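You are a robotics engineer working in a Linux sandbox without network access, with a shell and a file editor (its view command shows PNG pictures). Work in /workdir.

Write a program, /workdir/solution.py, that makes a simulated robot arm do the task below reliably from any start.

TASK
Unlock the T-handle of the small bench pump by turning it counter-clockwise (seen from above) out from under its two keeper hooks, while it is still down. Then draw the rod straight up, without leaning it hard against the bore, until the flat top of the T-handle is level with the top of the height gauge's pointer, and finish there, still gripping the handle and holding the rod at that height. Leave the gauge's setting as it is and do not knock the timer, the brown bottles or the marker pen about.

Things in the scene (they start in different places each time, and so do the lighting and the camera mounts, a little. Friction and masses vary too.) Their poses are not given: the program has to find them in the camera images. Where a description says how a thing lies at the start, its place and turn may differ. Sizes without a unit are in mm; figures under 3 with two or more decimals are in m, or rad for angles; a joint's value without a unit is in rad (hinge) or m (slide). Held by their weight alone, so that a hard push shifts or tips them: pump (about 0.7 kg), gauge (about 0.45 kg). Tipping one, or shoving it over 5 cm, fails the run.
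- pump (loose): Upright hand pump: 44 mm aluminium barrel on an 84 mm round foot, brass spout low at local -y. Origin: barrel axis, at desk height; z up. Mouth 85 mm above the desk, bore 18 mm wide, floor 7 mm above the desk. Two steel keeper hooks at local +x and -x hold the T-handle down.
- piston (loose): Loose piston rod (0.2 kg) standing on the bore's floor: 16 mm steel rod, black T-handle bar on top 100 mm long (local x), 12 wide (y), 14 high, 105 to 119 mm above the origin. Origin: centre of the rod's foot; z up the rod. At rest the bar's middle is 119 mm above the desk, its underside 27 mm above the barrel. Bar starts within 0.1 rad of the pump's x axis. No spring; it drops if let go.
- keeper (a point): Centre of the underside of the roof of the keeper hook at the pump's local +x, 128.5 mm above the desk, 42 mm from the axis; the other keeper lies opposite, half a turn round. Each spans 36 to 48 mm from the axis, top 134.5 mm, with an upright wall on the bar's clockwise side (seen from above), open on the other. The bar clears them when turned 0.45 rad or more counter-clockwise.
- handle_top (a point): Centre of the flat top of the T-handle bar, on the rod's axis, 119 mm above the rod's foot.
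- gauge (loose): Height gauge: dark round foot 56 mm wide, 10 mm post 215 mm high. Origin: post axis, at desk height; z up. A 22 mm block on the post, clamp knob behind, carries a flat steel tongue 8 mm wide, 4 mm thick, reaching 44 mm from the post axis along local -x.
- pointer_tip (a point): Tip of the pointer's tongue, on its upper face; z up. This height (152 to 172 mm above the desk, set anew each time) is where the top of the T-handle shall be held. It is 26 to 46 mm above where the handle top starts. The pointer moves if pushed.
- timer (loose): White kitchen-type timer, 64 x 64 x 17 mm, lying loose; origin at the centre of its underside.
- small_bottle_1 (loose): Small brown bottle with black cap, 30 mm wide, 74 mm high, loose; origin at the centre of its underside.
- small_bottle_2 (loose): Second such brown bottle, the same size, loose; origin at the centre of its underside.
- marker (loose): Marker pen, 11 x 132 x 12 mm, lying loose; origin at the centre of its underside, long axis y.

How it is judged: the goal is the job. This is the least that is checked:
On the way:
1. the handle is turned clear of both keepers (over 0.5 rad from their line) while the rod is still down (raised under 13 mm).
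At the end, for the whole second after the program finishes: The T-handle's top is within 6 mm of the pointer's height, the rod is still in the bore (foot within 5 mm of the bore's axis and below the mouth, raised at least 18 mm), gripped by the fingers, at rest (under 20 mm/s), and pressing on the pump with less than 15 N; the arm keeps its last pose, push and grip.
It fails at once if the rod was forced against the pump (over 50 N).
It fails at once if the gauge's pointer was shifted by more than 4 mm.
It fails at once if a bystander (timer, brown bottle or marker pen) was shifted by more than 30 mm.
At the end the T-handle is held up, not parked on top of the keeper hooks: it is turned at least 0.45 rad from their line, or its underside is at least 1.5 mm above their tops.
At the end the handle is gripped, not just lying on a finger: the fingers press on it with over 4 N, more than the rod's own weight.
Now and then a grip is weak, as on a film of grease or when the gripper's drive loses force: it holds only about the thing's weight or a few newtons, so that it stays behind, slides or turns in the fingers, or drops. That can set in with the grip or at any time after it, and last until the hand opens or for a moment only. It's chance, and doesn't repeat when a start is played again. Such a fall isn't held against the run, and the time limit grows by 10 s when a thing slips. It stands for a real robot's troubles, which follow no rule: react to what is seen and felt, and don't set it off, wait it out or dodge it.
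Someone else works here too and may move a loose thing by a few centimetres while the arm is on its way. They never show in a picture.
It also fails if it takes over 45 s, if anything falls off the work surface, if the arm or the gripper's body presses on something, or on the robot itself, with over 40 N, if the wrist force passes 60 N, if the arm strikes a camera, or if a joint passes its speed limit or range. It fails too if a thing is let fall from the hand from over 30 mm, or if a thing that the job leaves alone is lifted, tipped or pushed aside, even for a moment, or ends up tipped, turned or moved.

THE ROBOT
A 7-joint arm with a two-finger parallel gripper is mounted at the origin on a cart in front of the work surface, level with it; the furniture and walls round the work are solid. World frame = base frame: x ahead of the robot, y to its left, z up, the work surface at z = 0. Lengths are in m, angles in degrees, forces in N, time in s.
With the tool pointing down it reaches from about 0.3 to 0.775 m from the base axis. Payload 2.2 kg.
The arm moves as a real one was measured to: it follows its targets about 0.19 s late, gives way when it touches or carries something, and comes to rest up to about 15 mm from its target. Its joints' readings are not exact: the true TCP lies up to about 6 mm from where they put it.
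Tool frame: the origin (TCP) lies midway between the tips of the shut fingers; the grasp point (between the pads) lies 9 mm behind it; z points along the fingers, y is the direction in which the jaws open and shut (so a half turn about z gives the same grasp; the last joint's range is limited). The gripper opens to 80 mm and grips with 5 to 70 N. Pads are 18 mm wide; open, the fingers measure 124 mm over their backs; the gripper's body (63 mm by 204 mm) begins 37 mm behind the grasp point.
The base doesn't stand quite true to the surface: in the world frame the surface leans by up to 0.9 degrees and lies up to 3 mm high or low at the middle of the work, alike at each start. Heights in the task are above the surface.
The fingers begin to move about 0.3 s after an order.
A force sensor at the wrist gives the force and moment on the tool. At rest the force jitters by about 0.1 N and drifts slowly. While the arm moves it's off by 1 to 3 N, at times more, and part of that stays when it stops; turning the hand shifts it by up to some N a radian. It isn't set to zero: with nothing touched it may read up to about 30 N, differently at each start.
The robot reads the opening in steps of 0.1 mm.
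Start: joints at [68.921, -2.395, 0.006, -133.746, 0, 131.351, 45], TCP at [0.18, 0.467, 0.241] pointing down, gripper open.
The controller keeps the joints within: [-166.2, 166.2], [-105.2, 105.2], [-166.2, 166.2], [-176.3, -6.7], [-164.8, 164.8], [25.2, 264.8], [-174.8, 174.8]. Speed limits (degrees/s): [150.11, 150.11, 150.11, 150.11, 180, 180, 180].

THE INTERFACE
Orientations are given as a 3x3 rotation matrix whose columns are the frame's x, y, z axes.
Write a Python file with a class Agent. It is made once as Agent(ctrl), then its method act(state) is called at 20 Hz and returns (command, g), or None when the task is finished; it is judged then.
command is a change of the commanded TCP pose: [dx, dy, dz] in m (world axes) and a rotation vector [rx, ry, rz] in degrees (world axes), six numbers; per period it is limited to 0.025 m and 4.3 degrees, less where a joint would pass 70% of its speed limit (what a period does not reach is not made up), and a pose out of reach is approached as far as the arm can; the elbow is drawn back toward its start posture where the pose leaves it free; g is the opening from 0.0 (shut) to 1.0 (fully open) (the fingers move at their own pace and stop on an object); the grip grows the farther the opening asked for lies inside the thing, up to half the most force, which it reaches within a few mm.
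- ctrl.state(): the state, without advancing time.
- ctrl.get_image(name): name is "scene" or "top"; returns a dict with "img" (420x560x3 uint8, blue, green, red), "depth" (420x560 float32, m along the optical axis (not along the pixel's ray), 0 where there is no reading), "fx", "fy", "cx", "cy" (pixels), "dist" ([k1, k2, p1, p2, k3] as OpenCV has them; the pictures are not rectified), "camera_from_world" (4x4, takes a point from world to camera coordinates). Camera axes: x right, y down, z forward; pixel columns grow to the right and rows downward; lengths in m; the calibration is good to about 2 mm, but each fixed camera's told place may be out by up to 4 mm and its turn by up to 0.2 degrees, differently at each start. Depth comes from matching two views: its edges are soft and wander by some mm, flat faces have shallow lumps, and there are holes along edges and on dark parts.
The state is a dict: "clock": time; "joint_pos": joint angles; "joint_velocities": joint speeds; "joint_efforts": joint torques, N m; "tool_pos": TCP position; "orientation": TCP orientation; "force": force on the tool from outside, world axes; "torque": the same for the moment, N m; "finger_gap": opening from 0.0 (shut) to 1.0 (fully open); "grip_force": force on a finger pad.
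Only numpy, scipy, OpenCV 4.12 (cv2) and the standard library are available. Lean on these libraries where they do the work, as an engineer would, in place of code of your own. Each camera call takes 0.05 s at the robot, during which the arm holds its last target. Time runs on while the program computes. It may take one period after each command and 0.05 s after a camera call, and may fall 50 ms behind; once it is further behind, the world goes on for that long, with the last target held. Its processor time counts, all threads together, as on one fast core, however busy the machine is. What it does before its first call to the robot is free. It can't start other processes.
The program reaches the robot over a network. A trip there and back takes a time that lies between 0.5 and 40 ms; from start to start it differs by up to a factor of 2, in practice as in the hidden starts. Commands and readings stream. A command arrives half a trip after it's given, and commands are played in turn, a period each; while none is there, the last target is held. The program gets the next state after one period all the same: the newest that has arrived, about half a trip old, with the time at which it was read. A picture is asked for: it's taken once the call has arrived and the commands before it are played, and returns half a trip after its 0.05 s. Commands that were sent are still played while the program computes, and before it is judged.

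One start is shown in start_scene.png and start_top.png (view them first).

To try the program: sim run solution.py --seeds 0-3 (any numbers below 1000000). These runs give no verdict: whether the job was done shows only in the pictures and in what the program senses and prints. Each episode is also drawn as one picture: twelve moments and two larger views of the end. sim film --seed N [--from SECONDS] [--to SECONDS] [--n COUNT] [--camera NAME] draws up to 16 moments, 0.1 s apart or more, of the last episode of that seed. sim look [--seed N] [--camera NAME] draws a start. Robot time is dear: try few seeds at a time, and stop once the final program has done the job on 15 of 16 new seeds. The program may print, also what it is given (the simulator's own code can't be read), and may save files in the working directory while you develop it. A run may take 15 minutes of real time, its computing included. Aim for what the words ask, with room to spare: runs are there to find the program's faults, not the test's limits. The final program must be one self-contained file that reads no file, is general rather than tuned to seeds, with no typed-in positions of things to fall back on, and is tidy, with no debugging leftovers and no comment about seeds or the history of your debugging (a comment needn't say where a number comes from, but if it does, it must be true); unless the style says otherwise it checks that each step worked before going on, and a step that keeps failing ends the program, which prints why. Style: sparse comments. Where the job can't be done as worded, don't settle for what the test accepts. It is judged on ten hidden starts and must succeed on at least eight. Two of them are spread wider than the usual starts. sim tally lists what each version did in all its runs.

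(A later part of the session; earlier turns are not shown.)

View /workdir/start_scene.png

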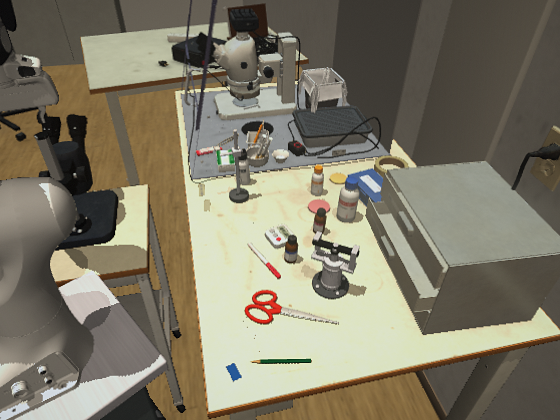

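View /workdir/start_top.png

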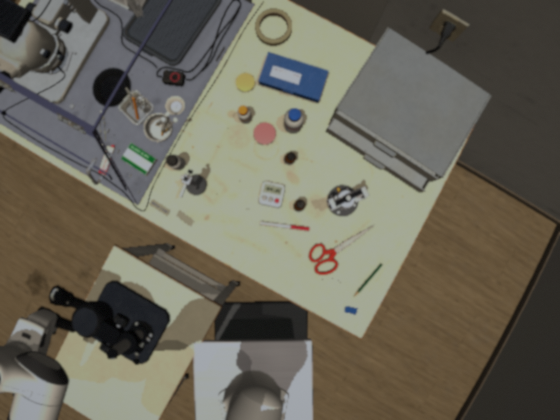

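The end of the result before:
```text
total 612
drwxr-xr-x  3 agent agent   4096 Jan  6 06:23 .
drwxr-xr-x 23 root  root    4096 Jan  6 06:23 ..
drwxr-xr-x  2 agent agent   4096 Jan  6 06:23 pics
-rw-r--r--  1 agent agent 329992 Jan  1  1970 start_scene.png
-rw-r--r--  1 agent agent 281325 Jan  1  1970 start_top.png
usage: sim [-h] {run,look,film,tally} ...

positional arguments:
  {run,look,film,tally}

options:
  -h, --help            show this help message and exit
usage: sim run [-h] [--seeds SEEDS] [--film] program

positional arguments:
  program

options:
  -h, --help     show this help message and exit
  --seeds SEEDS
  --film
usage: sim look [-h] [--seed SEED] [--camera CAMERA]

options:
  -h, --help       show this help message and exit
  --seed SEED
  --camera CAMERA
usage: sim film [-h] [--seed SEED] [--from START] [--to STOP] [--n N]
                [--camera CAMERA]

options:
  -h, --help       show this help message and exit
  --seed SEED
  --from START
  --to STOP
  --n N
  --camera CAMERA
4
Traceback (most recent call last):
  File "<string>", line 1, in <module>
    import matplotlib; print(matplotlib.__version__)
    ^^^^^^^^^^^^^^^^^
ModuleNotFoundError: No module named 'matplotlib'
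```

```bash
cd /workdir; mkdir -p data; cat > cap.py <<'E'
import numpy as np, pickle, time, os, glob
class Agent:
    def __init__(s, ctrl): s.c=ctrl
    def act(s, st):
        d={'st':st,'im':[]}
        for i in range(4):
            for n in ('scene','top'):
                d['im'].append((n,s.c.get_image(n)))
        d['st2']=s.c.state()
        k=int(abs(d['im'][0][1]['camera_from_world'][:3,3].sum())*1e6)%100000
        pickle.dump(d,open(f'/workdir/data/cap_{k}.pkl','wb'))
        print(k,st,d['st2']['clock'])
        return None
E
sim run cap.py --seeds 0-7; ls data pics
```

```text
seed 0: ran (1.77 s)
  peaks (forces smoothed over 0.04 s; joint_speed as a share of its limit): {'wrist_N': 0.04, 'joint_speed': 0.0}
  printed:
    84221 {'clock': 0.0, 'joint_pos': array([ 6.89190356e+01, -2.44338548e+00, -2.19689072e-02, -1.33705007e+02,
           -3.65011297e-06,  1.31360561e+02,  4.50002561e+01]), 'joint_velocities': array([-0.20445249, -0.0876579 , -0.1571252 , -0.03211751,  0.08393423,
            0.33363358,  0.02970137]), 'joint_efforts': array([  0.21623643, -26.51462529,   0.21074715,  20.49846489,
             0.46141569,   2.19373633,  -0.05555844]), 'tool_pos': array([0.18016308, 0.46683697, 0.24195055]), 'orientation': array([[ 3.60048946e-01,  9.32933218e-01,  6.06520367e-04],
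           [ 9.32931817e-01, -3.60049456e-01,  1.61686469e-03],
           [ 1.72680411e-03, -1.63082807e-05, -9.99998509e-01]]), 'force': array([  4.29420567,   8.30117686, -13.90751447]), 'torque': array([ 0.20320365, -0.26517627, -0.0981005 ]), 'grip_force': 0.0, 'finger_gap': 0.9995031055900622} 0.475
seed 1: ran (1.78 s)
  peaks (forces smoothed over 0.04 s; joint_speed as a share of its limit): {'wrist_N': 0.04, 'joint_speed': 0.0}
  printed:
    64388 {'clock': 0.0, 'joint_pos': array([ 6.89191292e+01, -2.44329973e+00, -2.20993876e-02, -1.33705100e+02,
            2.27799613e-05,  1.31360808e+02,  4.50000712e+01]), 'joint_velocities': array([-0.17506999, -0.01303687,  0.22622659,  0.14170792,  0.10915636,
            0.18111546,  0.08726705]), 'joint_efforts': array([  0.21767942, -26.50388813,   0.21590889,  20.51124628,
             0.47098022,   2.19786015,  -0.05572656]), 'tool_pos': array([0.18016338, 0.46683701, 0.24194948]), 'orientation': array([[ 3.60046818e-01,  9.32934039e-01,  6.06539429e-04],
           [ 9.32932636e-01, -3.60047328e-01,  1.61814068e-03],
           [ 1.72800143e-03, -1.67459751e-05, -9.99998507e-01]]), 'force': array([ 1.24936475, -7.87973502, -3.58532281]), 'torque': array([-0.08554515,  0.01757143, -0.09052855]), 'grip_force': 0.0, 'finger_gap': 0.9995031055900622} 0.4833
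seed 2: ran (1.79 s)
  peaks (forces smoothed over 0.04 s; joint_speed as a share of its limit): {'wrist_N': 0.04, 'joint_speed': 0.0}
  printed:
    65773 {'clock': 0.0, 'joint_pos': array([ 6.89192551e+01, -2.44329653e+00, -2.20392124e-02, -1.33705016e+02,
           -7.90130922e-05,  1.31360883e+02,  4.50001335e+01]), 'joint_velocities': array([ 0.12173347,  0.06713224,  0.12969689, -0.17860266,  0.08435206,
            0.07859109,  0.02515605]), 'joint_efforts': array([  0.21604273, -26.51374362,   0.19986136,  20.49834777,
             0.46435725,   2.19446504,  -0.06717238]), 'tool_pos': array([0.18016236, 0.46683835, 0.2419502 ]), 'orientation': array([[ 3.60043706e-01,  9.32935238e-01,  6.08801966e-04],
           [ 9.32933832e-01, -3.60044221e-01,  1.62019087e-03],
           [ 1.73072878e-03, -1.53675739e-05, -9.99998502e-01]]), 'force': array([ -0.32064008,  -3.03063924, -11.92599962]), 'torque': array([ 0.10262833,  0.17046054, -0.04783984]), 'grip_force': 0.0, 'finger_gap': 0.9995031055900622} 0.4917
seed 3: ran (1.78 s)
  peaks (forces smoothed over 0.04 s; joint_speed as a share of its limit): {'wrist_N': 0.04, 'joint_speed': 0.0}
  printed:
    71875 {'clock': 0.0, 'joint_pos': array([ 6.89191643e+01, -2.44331337e+00, -2.21326614e-02, -1.33705027e+02,
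            1.48704292e-04,  1.31360759e+02,  4.50001630e+01]), 'joint_velocities': array([ 0.01685017,  0.1067884 , -0.03036998, -0.13181955, -0.01299513,
           -0.09366004, -0.00104692]), 'joint_efforts': array([  0.22694375, -26.50915848,   0.20546711,  20.48854203,
             0.46407811,   2.20069716,  -0.05348567]), 'tool_pos': array([0.18016327, 0.46683744, 0.24195008]), 'orientation': array([[ 3.60049636e-01,  9.32932952e-01,  6.05216693e-04],
           [ 9.32931547e-01, -3.60050144e-01,  1.61936405e-03],
           [ 1.72866644e-03, -1.84256904e-05, -9.99998506e-01]]), 'force': array([ 3.90785877, -0.03045102,  0.33615823]), 'torque': array([-0.00117655, -0.05607261, -0.03404291]), 'grip_force': 0.0, 'finger_gap': 0.9995031055900622} 0.4833
seed 4: ran (1.78 s)
  peaks (forces smoothed over 0.04 s; joint_speed as a share of its limit): {'wrist_N': 0.04, 'joint_speed': 0.0}
  printed:
    70150 {'clock': 0.0, 'joint_pos': array([ 6.89191512e+01, -2.44329579e+00, -2.20656326e-02, -1.33704952e+02,
            4.22969232e-05,  1.31360752e+02,  4.49999600e+01]), 'joint_velocities': array([-0.06161611, -0.09366971, -0.08296307,  0.0152707 ,  0.0640681 ,
           -0.01165254, -0.00156789]), 'joint_efforts': array([  0.21989595, -26.52243326,   0.20154341,  20.50031684,
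             0.45919364,   2.20860029,  -0.06977345]), 'tool_pos': array([0.1801632 , 0.46683799, 0.24195048]), 'orientation': array([[ 3.60044308e-01,  9.32935007e-01,  6.06883185e-04],
           [ 9.32933602e-01, -3.60044819e-01,  1.61967636e-03],
           [ 1.72955793e-03, -1.69735392e-05, -9.99998504e-01]]), 'force': array([-9.7090664 , -0.79863985, -2.94455321]), 'torque': array([ 0.02108438,  0.29457647, -0.09780888]), 'grip_force': 0.0, 'finger_gap': 0.9995031055900622} 0.4833
seed 5: ran (1.83 s)
  peaks (forces smoothed over 0.04 s; joint_speed as a share of its limit): {'wrist_N': 0.04, 'joint_speed': 0.0}
  printed:
    83846 {'clock': 0.0, 'joint_pos': array([ 6.89191714e+01, -2.44339500e+00, -2.20899607e-02, -1.33705169e+02,
            6.00704867e-05,  1.31360635e+02,  4.49999317e+01]), 'joint_velocities': array([-0.10207518, -0.18255353,  0.07038405, -0.03524979,  0.07557279,
           -0.22482357, -0.11806515]), 'joint_efforts': array([  0.22437439, -26.52504113,   0.21138418,  20.48359978,
             0.45725609,   2.19179849,  -0.05117677]), 'tool_pos': array([0.18016253, 0.46683626, 0.24194952]), 'orientation': array([[ 3.60044107e-01,  9.32935086e-01,  6.05165210e-04],
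           [ 9.32933687e-01, -3.60044616e-01,  1.61592325e-03],
           [ 1.72543797e-03, -1.72246351e-05, -9.99998511e-01]]), 'force': array([ 1.91942843, -9.77106542, -1.90336574]), 'torque': array([-0.57308203, -0.19023176,  0.41853469]), 'grip_force': 0.0, 'finger_gap': 0.9995031055900622} 0.525
seed 6: ran (1.82 s)
  peaks (forces smoothed over 0.04 s; joint_speed as a share of its limit): {'wrist_N': 0.04, 'joint_speed': 0.0}
  printed:
    3004 {'clock': 0.0, 'joint_pos': array([ 6.89190272e+01, -2.44341037e+00, -2.20933401e-02, -1.33705067e+02,
           -1.10106583e-04,  1.31360867e+02,  4.50000936e+01]), 'joint_velocities': array([ 0.0097248 , -0.10939946, -0.05483714,  0.03013307,  0.02790091,
           -0.02392855,  0.01746059]), 'joint_efforts': array([  0.22900158, -26.50444452,   0.21120537,  20.50039103,
             0.45251162,   2.19996877,  -0.06322303]), 'tool_pos': array([0.18016462, 0.46683722, 0.24195079]), 'orientation': array([[ 3.60047312e-01,  9.32933847e-01,  6.09446480e-04],
           [ 9.32932439e-01, -3.60047827e-01,  1.62081993e-03],
           [ 1.73154765e-03, -1.49994678e-05, -9.99998501e-01]]), 'force': array([-4.35290341, 11.03164949,  1.23196779]), 'torque': array([0.29540755, 0.10826402, 0.07534019]), 'grip_force': 0.0, 'finger_gap': 0.9995031055900622} 0.5167
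seed 7: ran (1.79 s)
  peaks (forces smoothed over 0.04 s; joint_speed as a share of its limit): {'wrist_N': 0.04, 'joint_speed': 0.0}
  printed:
    78836 {'clock': 0.0, 'joint_pos': array([ 6.89190615e+01, -2.44329260e+00, -2.21132753e-02, -1.33705205e+02,
            4.30511564e-05,  1.31360665e+02,  4.50000886e+01]), 'joint_velocities': array([ 0.00557442,  0.01319545,  0.17417401, -0.14727253,  0.061048  ,
            0.10720568, -0.07681196]), 'joint_efforts': array([  0.23826802, -26.52118883,   0.19334782,  20.51032714,
             0.45840418,   2.18219279,  -0.05476929]), 'tool_pos': array([0.18016353, 0.46683555, 0.2419484 ]), 'orientation': array([[ 3.60048650e-01,  9.32933333e-01,  6.04682562e-04],
           [ 9.32931937e-01, -3.60049158e-01,  1.61408854e-03],
           [ 1.72355244e-03, -1.70227256e-05, -9.99998515e-01]]), 'force': array([ 2.31547539, -7.75052942,  0.86390245]), 'torque': array([-0.17370604, -0.04418464,  0.02355301]), 'grip_force': 0.0, 'finger_gap': 0.9995031055900622} 0.4917
8 run
data:
cap_3004.pkl
cap_64388.pkl
cap_65773.pkl
cap_70150.pkl
cap_71875.pkl
cap_78836.pkl
cap_83846.pkl
cap_84221.pkl

pics:
```

```bash
cd /workdir; i=0; for k in 84221 64388 65773 71875 70150 83846 3004 78836; do mv data/cap_$k.pkl data/s$i.pkl; i=$((i+1)); done
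cat > v.py <<'E'
import pickle,numpy as np,cv2
np.set_printoptions(precision=4,suppress=True)
S=[];T=[]
for i in range(8):
    d=pickle.load(open(f'data/s{i}.pkl','rb'))
    for n,im in d['im'][:2]:
        if i<3: print(n,{k:v for k,v in im.items() if k not in('img','depth')},np.linalg.inv(im['camera_from_world'])[:3,3])
    S.append(cv2.resize(d['im'][0][1]['img'][100:350,170:420],None,fx=2,fy=2,interpolation=cv2.INTER_CUBIC));T.append(cv2.resize(d['im'][1][1]['img'][70:320,150:400],None,fx=2,fy=2,interpolation=cv2.INTER_CUBIC))
cv2.imwrite('pics/a.png',np.vstack([np.hstack(S[:4]),np.hstack(S[4:])]))
cv2.imwrite('pics/b.png',np.vstack([np.hstack(T[:4]),np.hstack(T[4:])]))
E
python3 v.py
```

View /workdir/pics/a.png

View /workdir/pics/b.png

```text
scene {'fx': 420.05868014407906, 'fy': 420.05868014407906, 'cx': 279.4308479692894, 'cy': 206.98708607845302, 'dist': array([0.0259, 0.    , 0.    , 0.    , 0.    ]), 'camera_from_world': array([[ 0.7254, -0.688 , -0.0208, -0.4346],
       [-0.448 , -0.449 , -0.7731,  0.2846],
       [ 0.5226,  0.5701, -0.6339,  0.8342],
       [ 0.    ,  0.    ,  0.    ,  1.    ]])} [ 0.0069 -0.6469  0.7399]
top {'fx': 544.336567422442, 'fy': 544.336567422442, 'cx': 278.7641273098975, 'cy': 199.97775525327665, 'dist': array([-0.2183,  0.    ,  0.    ,  0.    ,  0.    ]), 'camera_from_world': array([[ 0.0041, -1.    , -0.0003, -0.0624],
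       [-0.998 , -0.0041, -0.0626,  0.5493],
       [ 0.0626,  0.0005, -0.998 ,  1.4029],
       [ 0.    ,  0.    ,  0.    ,  1.    ]])} [ 0.4607 -0.0609  1.4345]
scene {'fx': 420.05868014407906, 'fy': 420.05868014407906, 'cx': 279.4308479692894, 'cy': 206.98708607845302, 'dist': array([0.0259, 0.    , 0.    , 0.    , 0.    ]), 'camera_from_world': array([[ 0.7286, -0.6849,  0.0013, -0.448 ],
       [-0.4299, -0.4588, -0.7776,  0.2999],
       [ 0.5332,  0.566 , -0.6287,  0.8124],
       [ 0.    ,  0.    ,  0.    ,  1.    ]])} [ 0.0222 -0.6291  0.7446]
top {'fx': 544.336567422442, 'fy': 544.336567422442, 'cx': 278.7641273098975, 'cy': 199.97775525327665, 'dist': array([-0.2183,  0.    ,  0.    ,  0.    ,  0.    ]), 'camera_from_world': array([[-0.0194, -0.9998,  0.0052, -0.0707],
       [-0.9991,  0.0192, -0.0379,  0.5183],
       [ 0.0378, -0.0059, -0.9993,  1.4126],
       [ 0.    ,  0.    ,  0.    ,  1.    ]])} [ 0.463  -0.0723  1.4316]
scene {'fx': 420.05868014407906, 'fy': 420.05868014407906, 'cx': 279.4308479692894, 'cy': 206.98708607845302, 'dist': array([0.0259, 0.    , 0.    , 0.    , 0.    ]), 'camera_from_world': array([[ 0.7333, -0.6799,  0.0075, -0.4488],
       [-0.4294, -0.4717, -0.7701,  0.2731],
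       [ 0.5271,  0.5615, -0.6378,  0.8415],
       [ 0.    ,  0.    ,  0.    ,  1.    ]])} [ 0.0028 -0.6488  0.7504]
top {'fx': 544.336567422442, 'fy': 544.336567422442, 'cx': 278.7641273098975, 'cy': 199.97775525327665, 'dist': array([-0.2183,  0.    ,  0.    ,  0.    ,  0.    ]), 'camera_from_world': array([[-0.0291, -0.9996, -0.0061, -0.0571],
       [-0.9978,  0.0294, -0.0591,  0.5349],
       [ 0.0593,  0.0043, -0.9982,  1.4294],
       [ 0.    ,  0.    ,  0.    ,  1.    ]])} [ 0.4473 -0.0789  1.4582]
```

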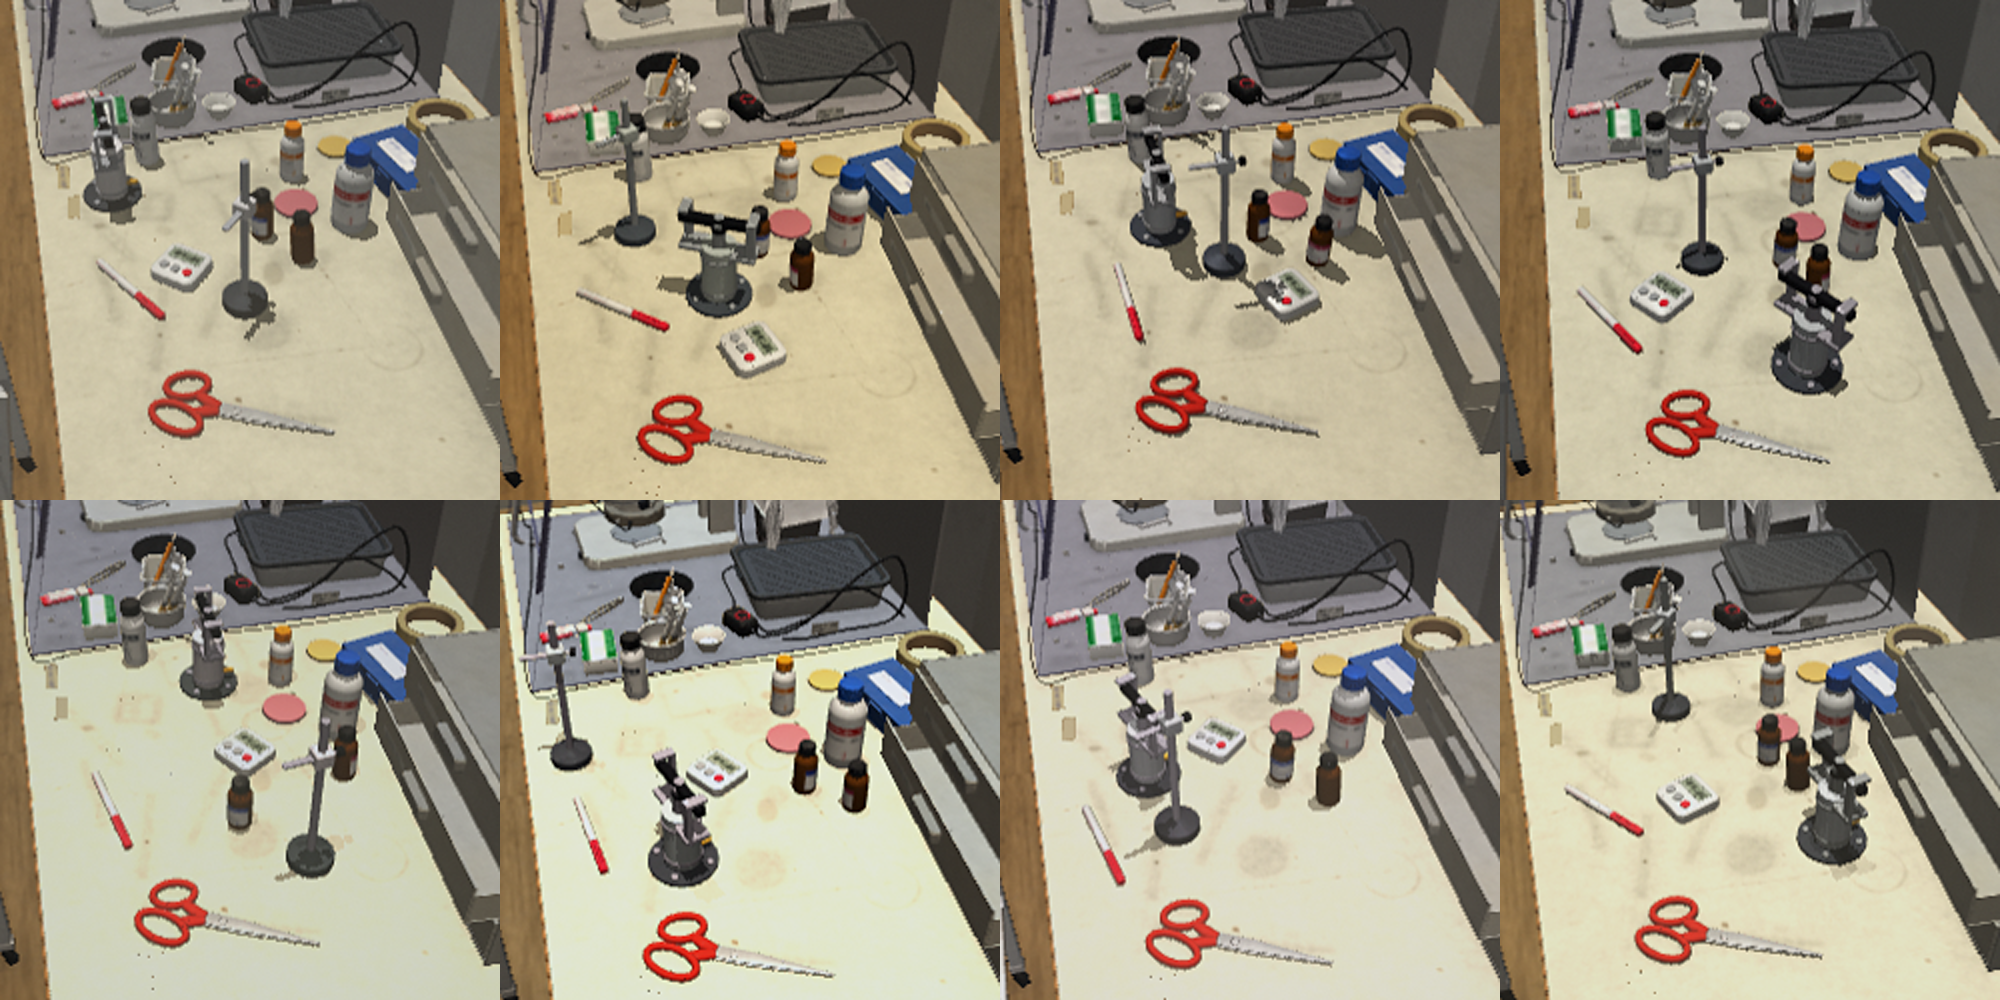

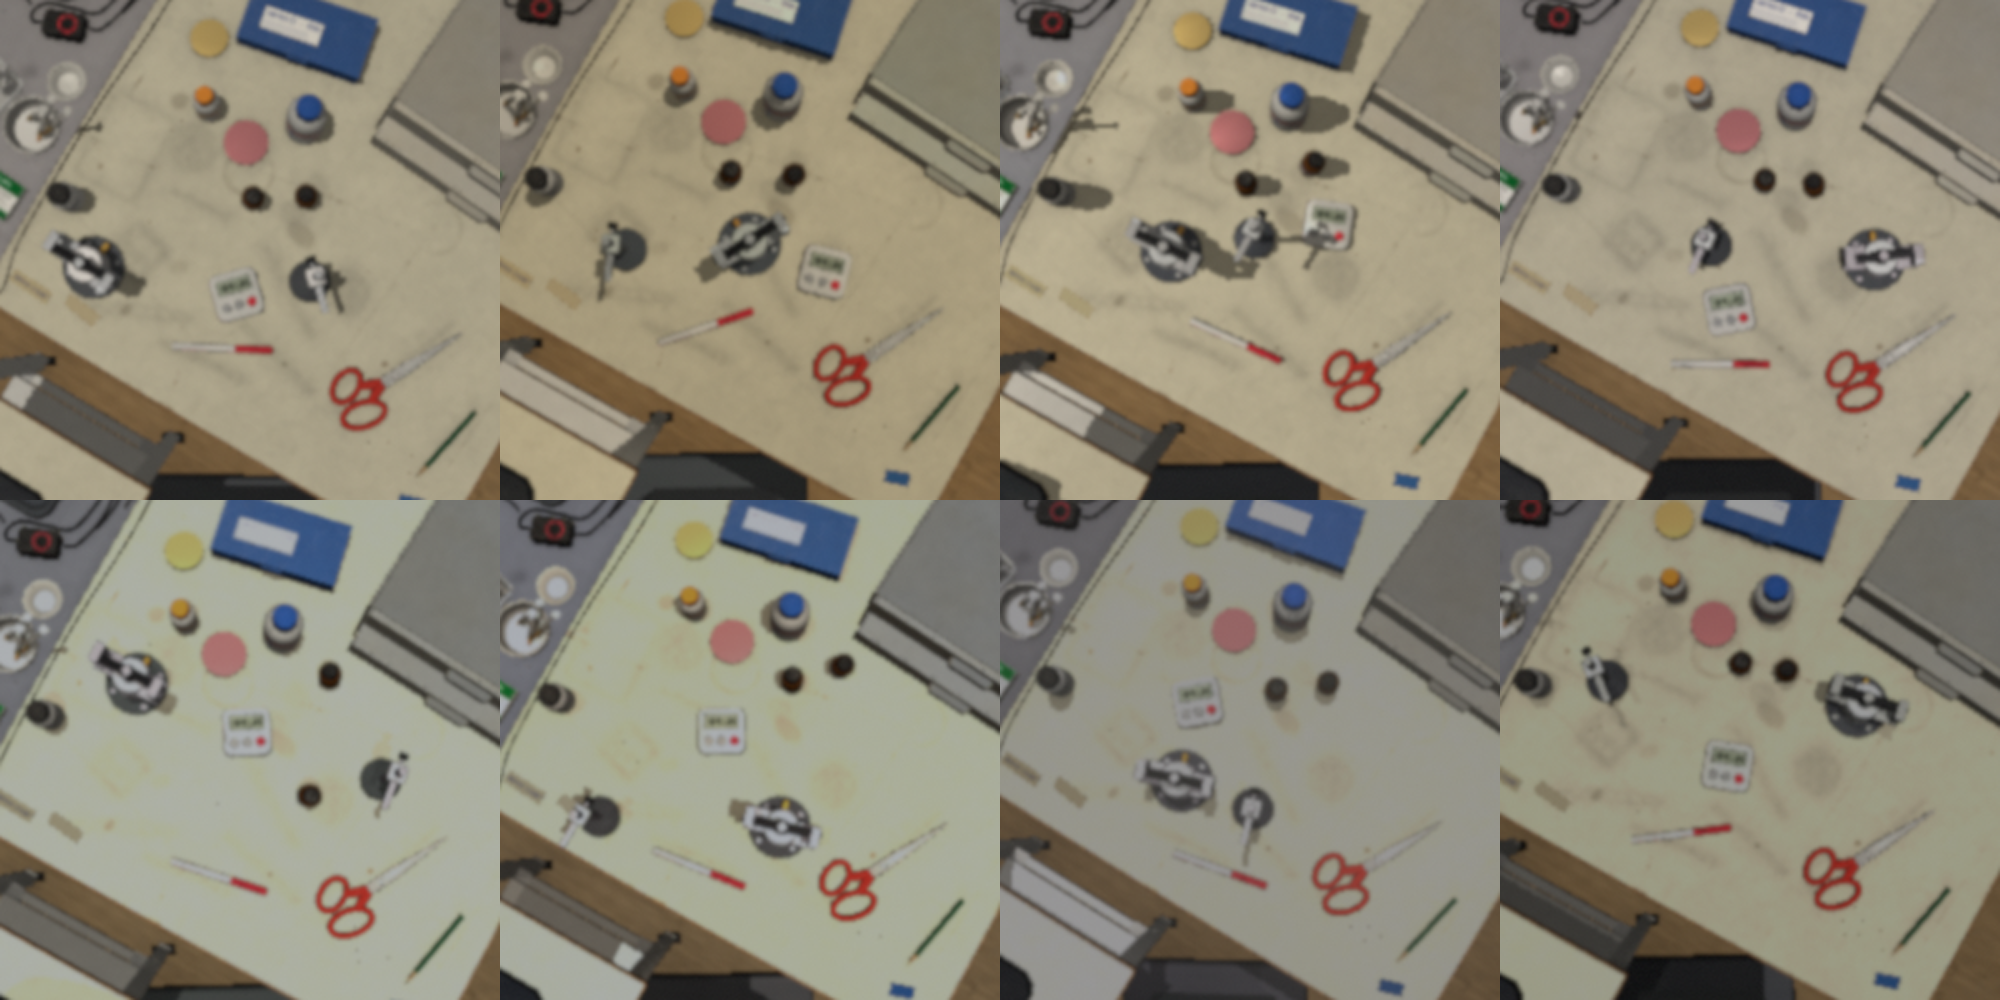

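```bash
cd /workdir; cat > u.py <<'E'
import pickle,numpy as np,cv2
np.set_printoptions(precision=4,suppress=True,linewidth=200)
def load(i):
    d=pickle.load(open(f'data/s{i}.pkl','rb'))
    return [m for n,m in d['im'] if n=='scene'],[m for n,m in d['im'] if n=='top']
def K(m): return np.array([[m['fx'],0,m['cx']],[0,m['fy'],m['cy']],[0,0,1]])
def cloud(m,depth=None):
    d=m['depth'] if depth is None else depth
    u,v=np.meshgrid(np.arange(560),np.arange(420))
    r=cv2.undistortPoints(np.stack([u,v],-1).reshape(-1,1,2).astype(float),K(m),m['dist']).reshape(420,560,2)
    p=np.dstack([r*d[...,None],d]);T=np.linalg.inv(m['camera_from_world'])
    p=p@T[:3,:3].T+T[:3,3];p[d==0]=np.nan
    return p
def proj(m,P):
    T=m['camera_from_world'];q=np.asarray(P,float).reshape(-1,3)@T[:3,:3].T+T[:3,3]
    x=q[:,:2]/q[:,2:];x=x*(1+m['dist'][0]*(x**2).sum(1,keepdims=True))
    return x*[m['fx'],m['fy']]+[m['cx'],m['cy']]
def col(z,lo,hi):
    c=cv2.applyColorMap(np.clip(np.nan_to_num((z-lo)/(hi-lo))*255,0,255).astype(np.uint8),cv2.COLORMAP_TURBO);c[np.isnan(z)]=0;return c
E
cat > v.py <<'E'
from u import *
R=[]
for i in (1,3,6):
    S,T=load(i)
    f=lambda a:cv2.resize(a,None,fx=3,fy=3,interpolation=cv2.INTER_NEAREST)
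    R.append(np.hstack([f(S[0]['img'][130:310,200:370]),f(col(cloud(S[0])[130:310,200:370,2],-.02,.23)),f(T[0]['img'][110:290,190:360]),f(col(cloud(T[0])[110:290,190:360,2],-.02,.23))]))
    for A in (S,T):
        print(np.std(A[0]['img'].astype(float)-A[1]['img']),np.nanmedian(np.abs(cloud(A[0])-cloud(A[1]))[150:280,220:340],axis=(0,1)))
cv2.imwrite('pics/a.png',np.vstack(R))
E
python3 v.py
```

View /workdir/pics/a.png

```text
1.0068118083304594 [0.0016 0.0017 0.0021]
0.7788043435840059 [0.0002 0.0002 0.0036]
1.0086015549203566 [0.0015 0.0017 0.002 ]
0.7654335040319057 [0.0002 0.0002 0.0037]
0.9753632510575767 [0.0015 0.0016 0.002 ]
0.8033813061990405 [0.0002 0.0002 0.0037]
```

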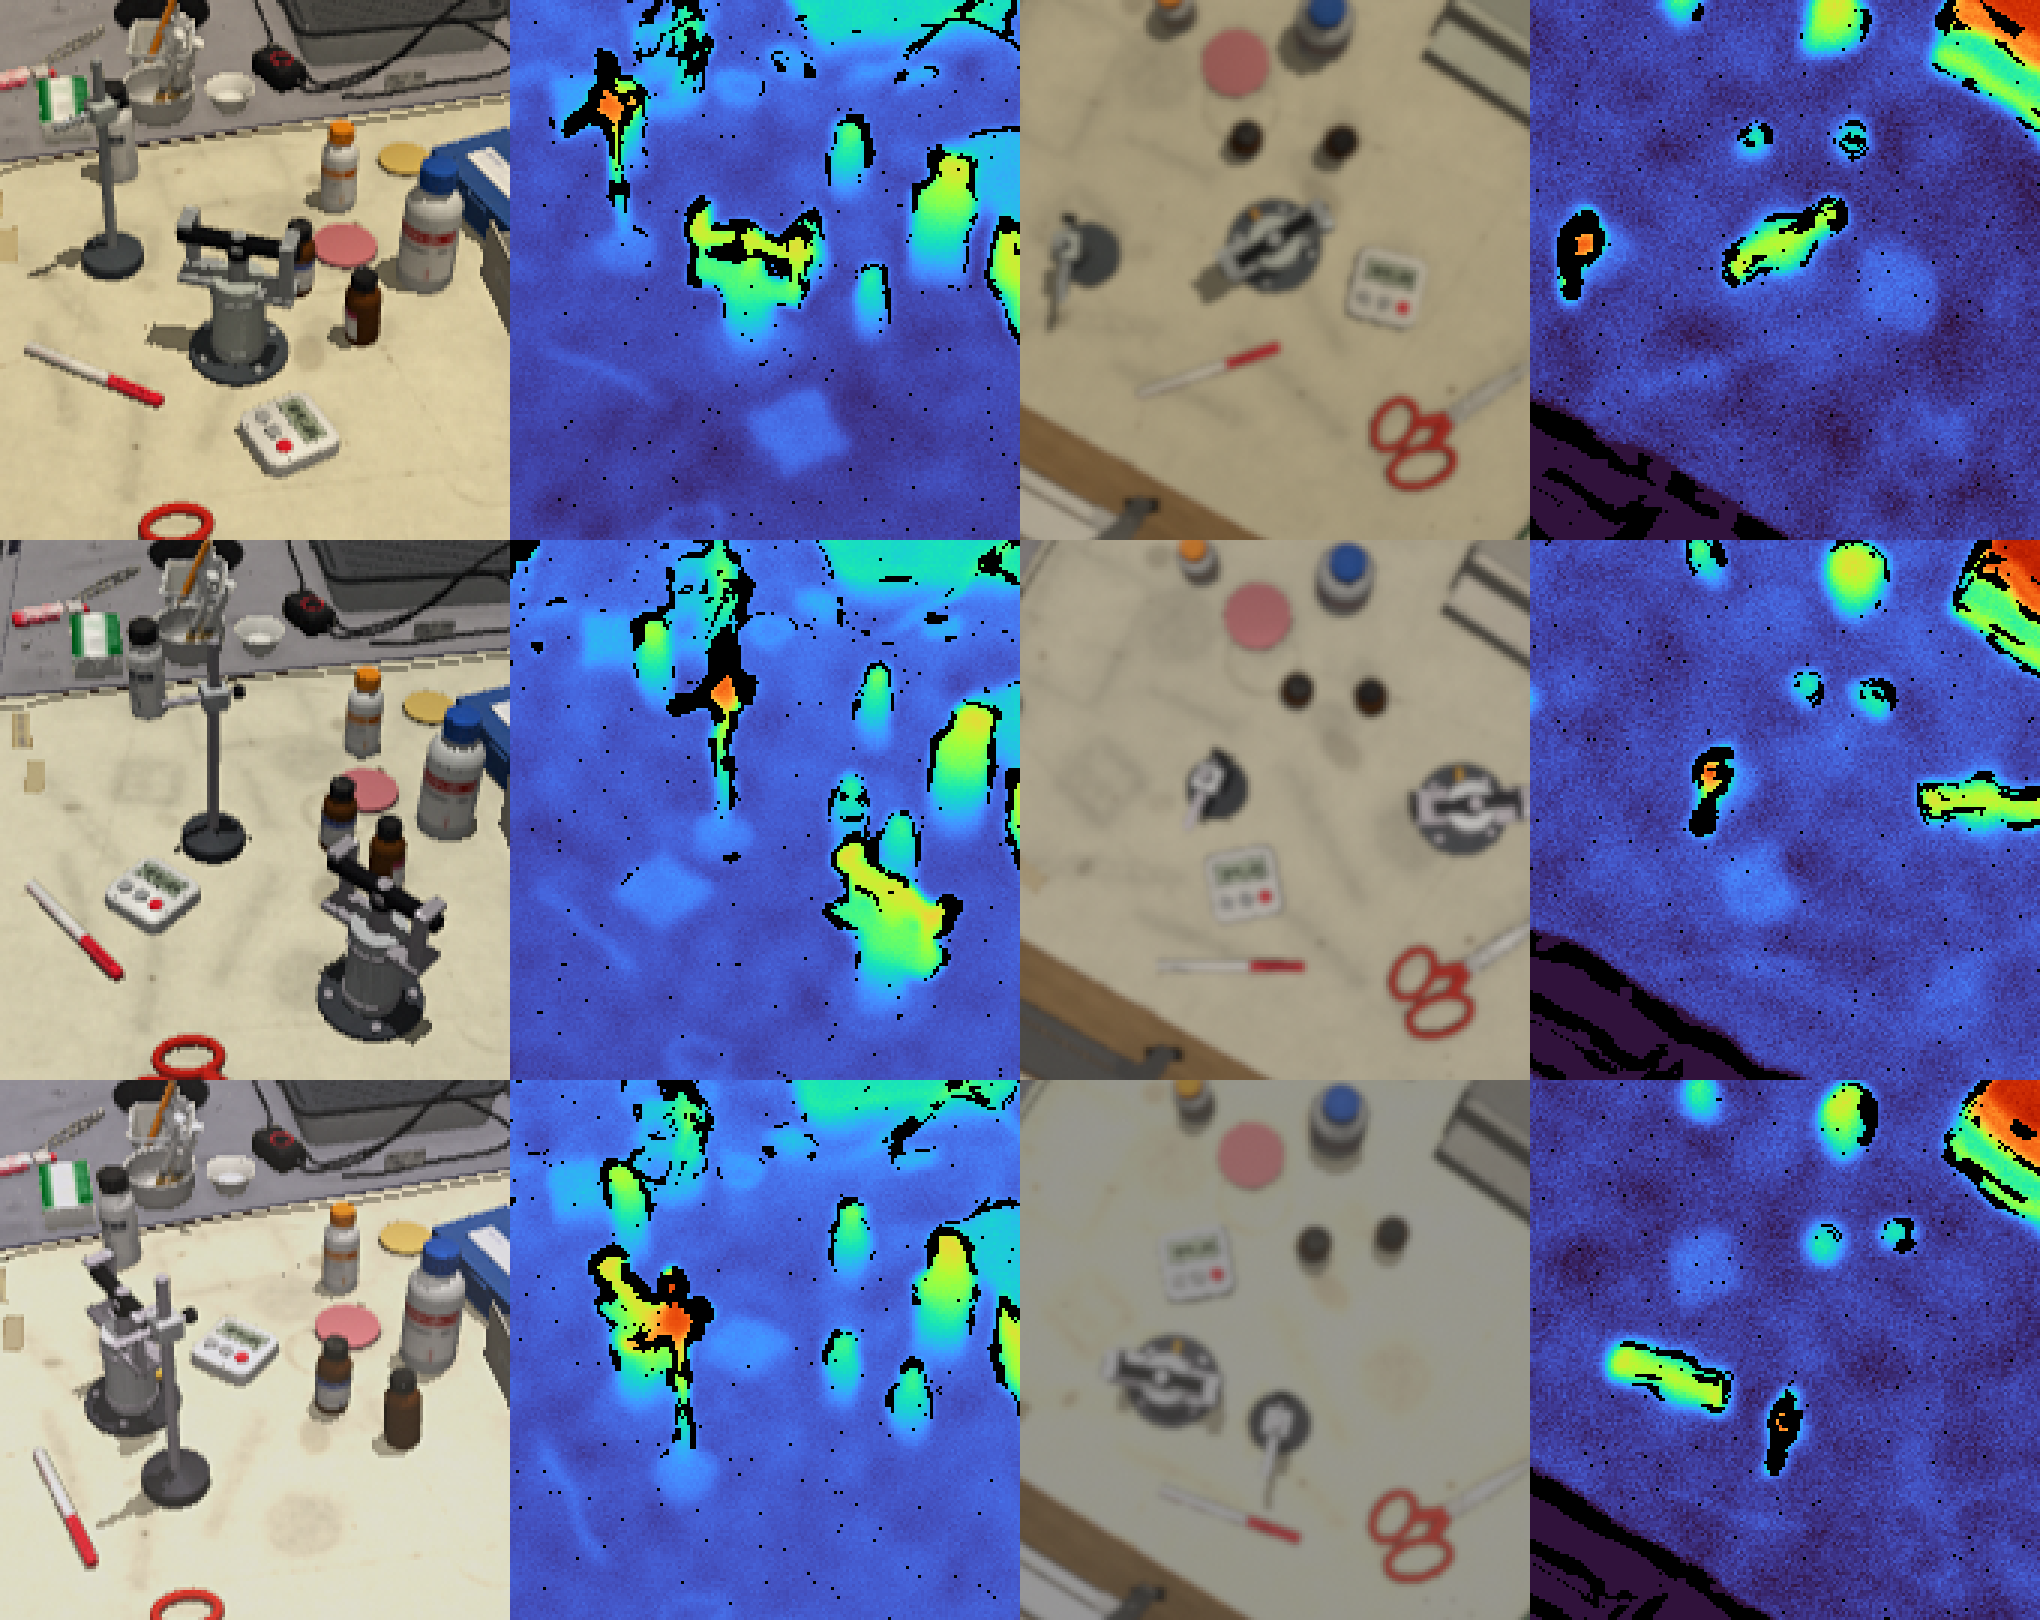

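```bash
cd /workdir; cat > v.py <<'E'
from u import *
G=[(122,102),(63,78),(112,86),(101,86),(161,127),(28,76),(85,111),(83,52)]
P=[(55,80),(108,130),(79,95),(155,158),(104,75),(91,160),(73,120),(167,150)]
R=[];Q=[]
for i in range(8):
    S,T=load(i);im=np.mean([s['img'] for s in S],0).astype(np.uint8)
    x,y=G[i];x+=170;y+=100
    R.append(cv2.resize(im[y-28:y+62,x-27:x+23],None,fx=10,fy=10,interpolation=cv2.INTER_NEAREST))
    x,y=P[i];x+=170;y+=100
    Q.append(cv2.resize(im[y-40:y+42,x-27:x+28],None,fx=9,fy=9,interpolation=cv2.INTER_NEAREST))
cv2.imwrite('pics/a.png',np.vstack([np.hstack(R[:4]),np.hstack(R[4:])]))
cv2.imwrite('pics/b.png',np.vstack([np.hstack(Q[:4]),np.hstack(Q[4:])]))
E
python3 v.py; sim look --seed 1; sim look --seed 1 --camera x; ls pics
```

View /workdir/pics/a.png

View /workdir/pics/b.png

```text
picture: /workdir/pics/look_1.png
a.png
b.png
look_1.png
refused: cameras: scene, top
```

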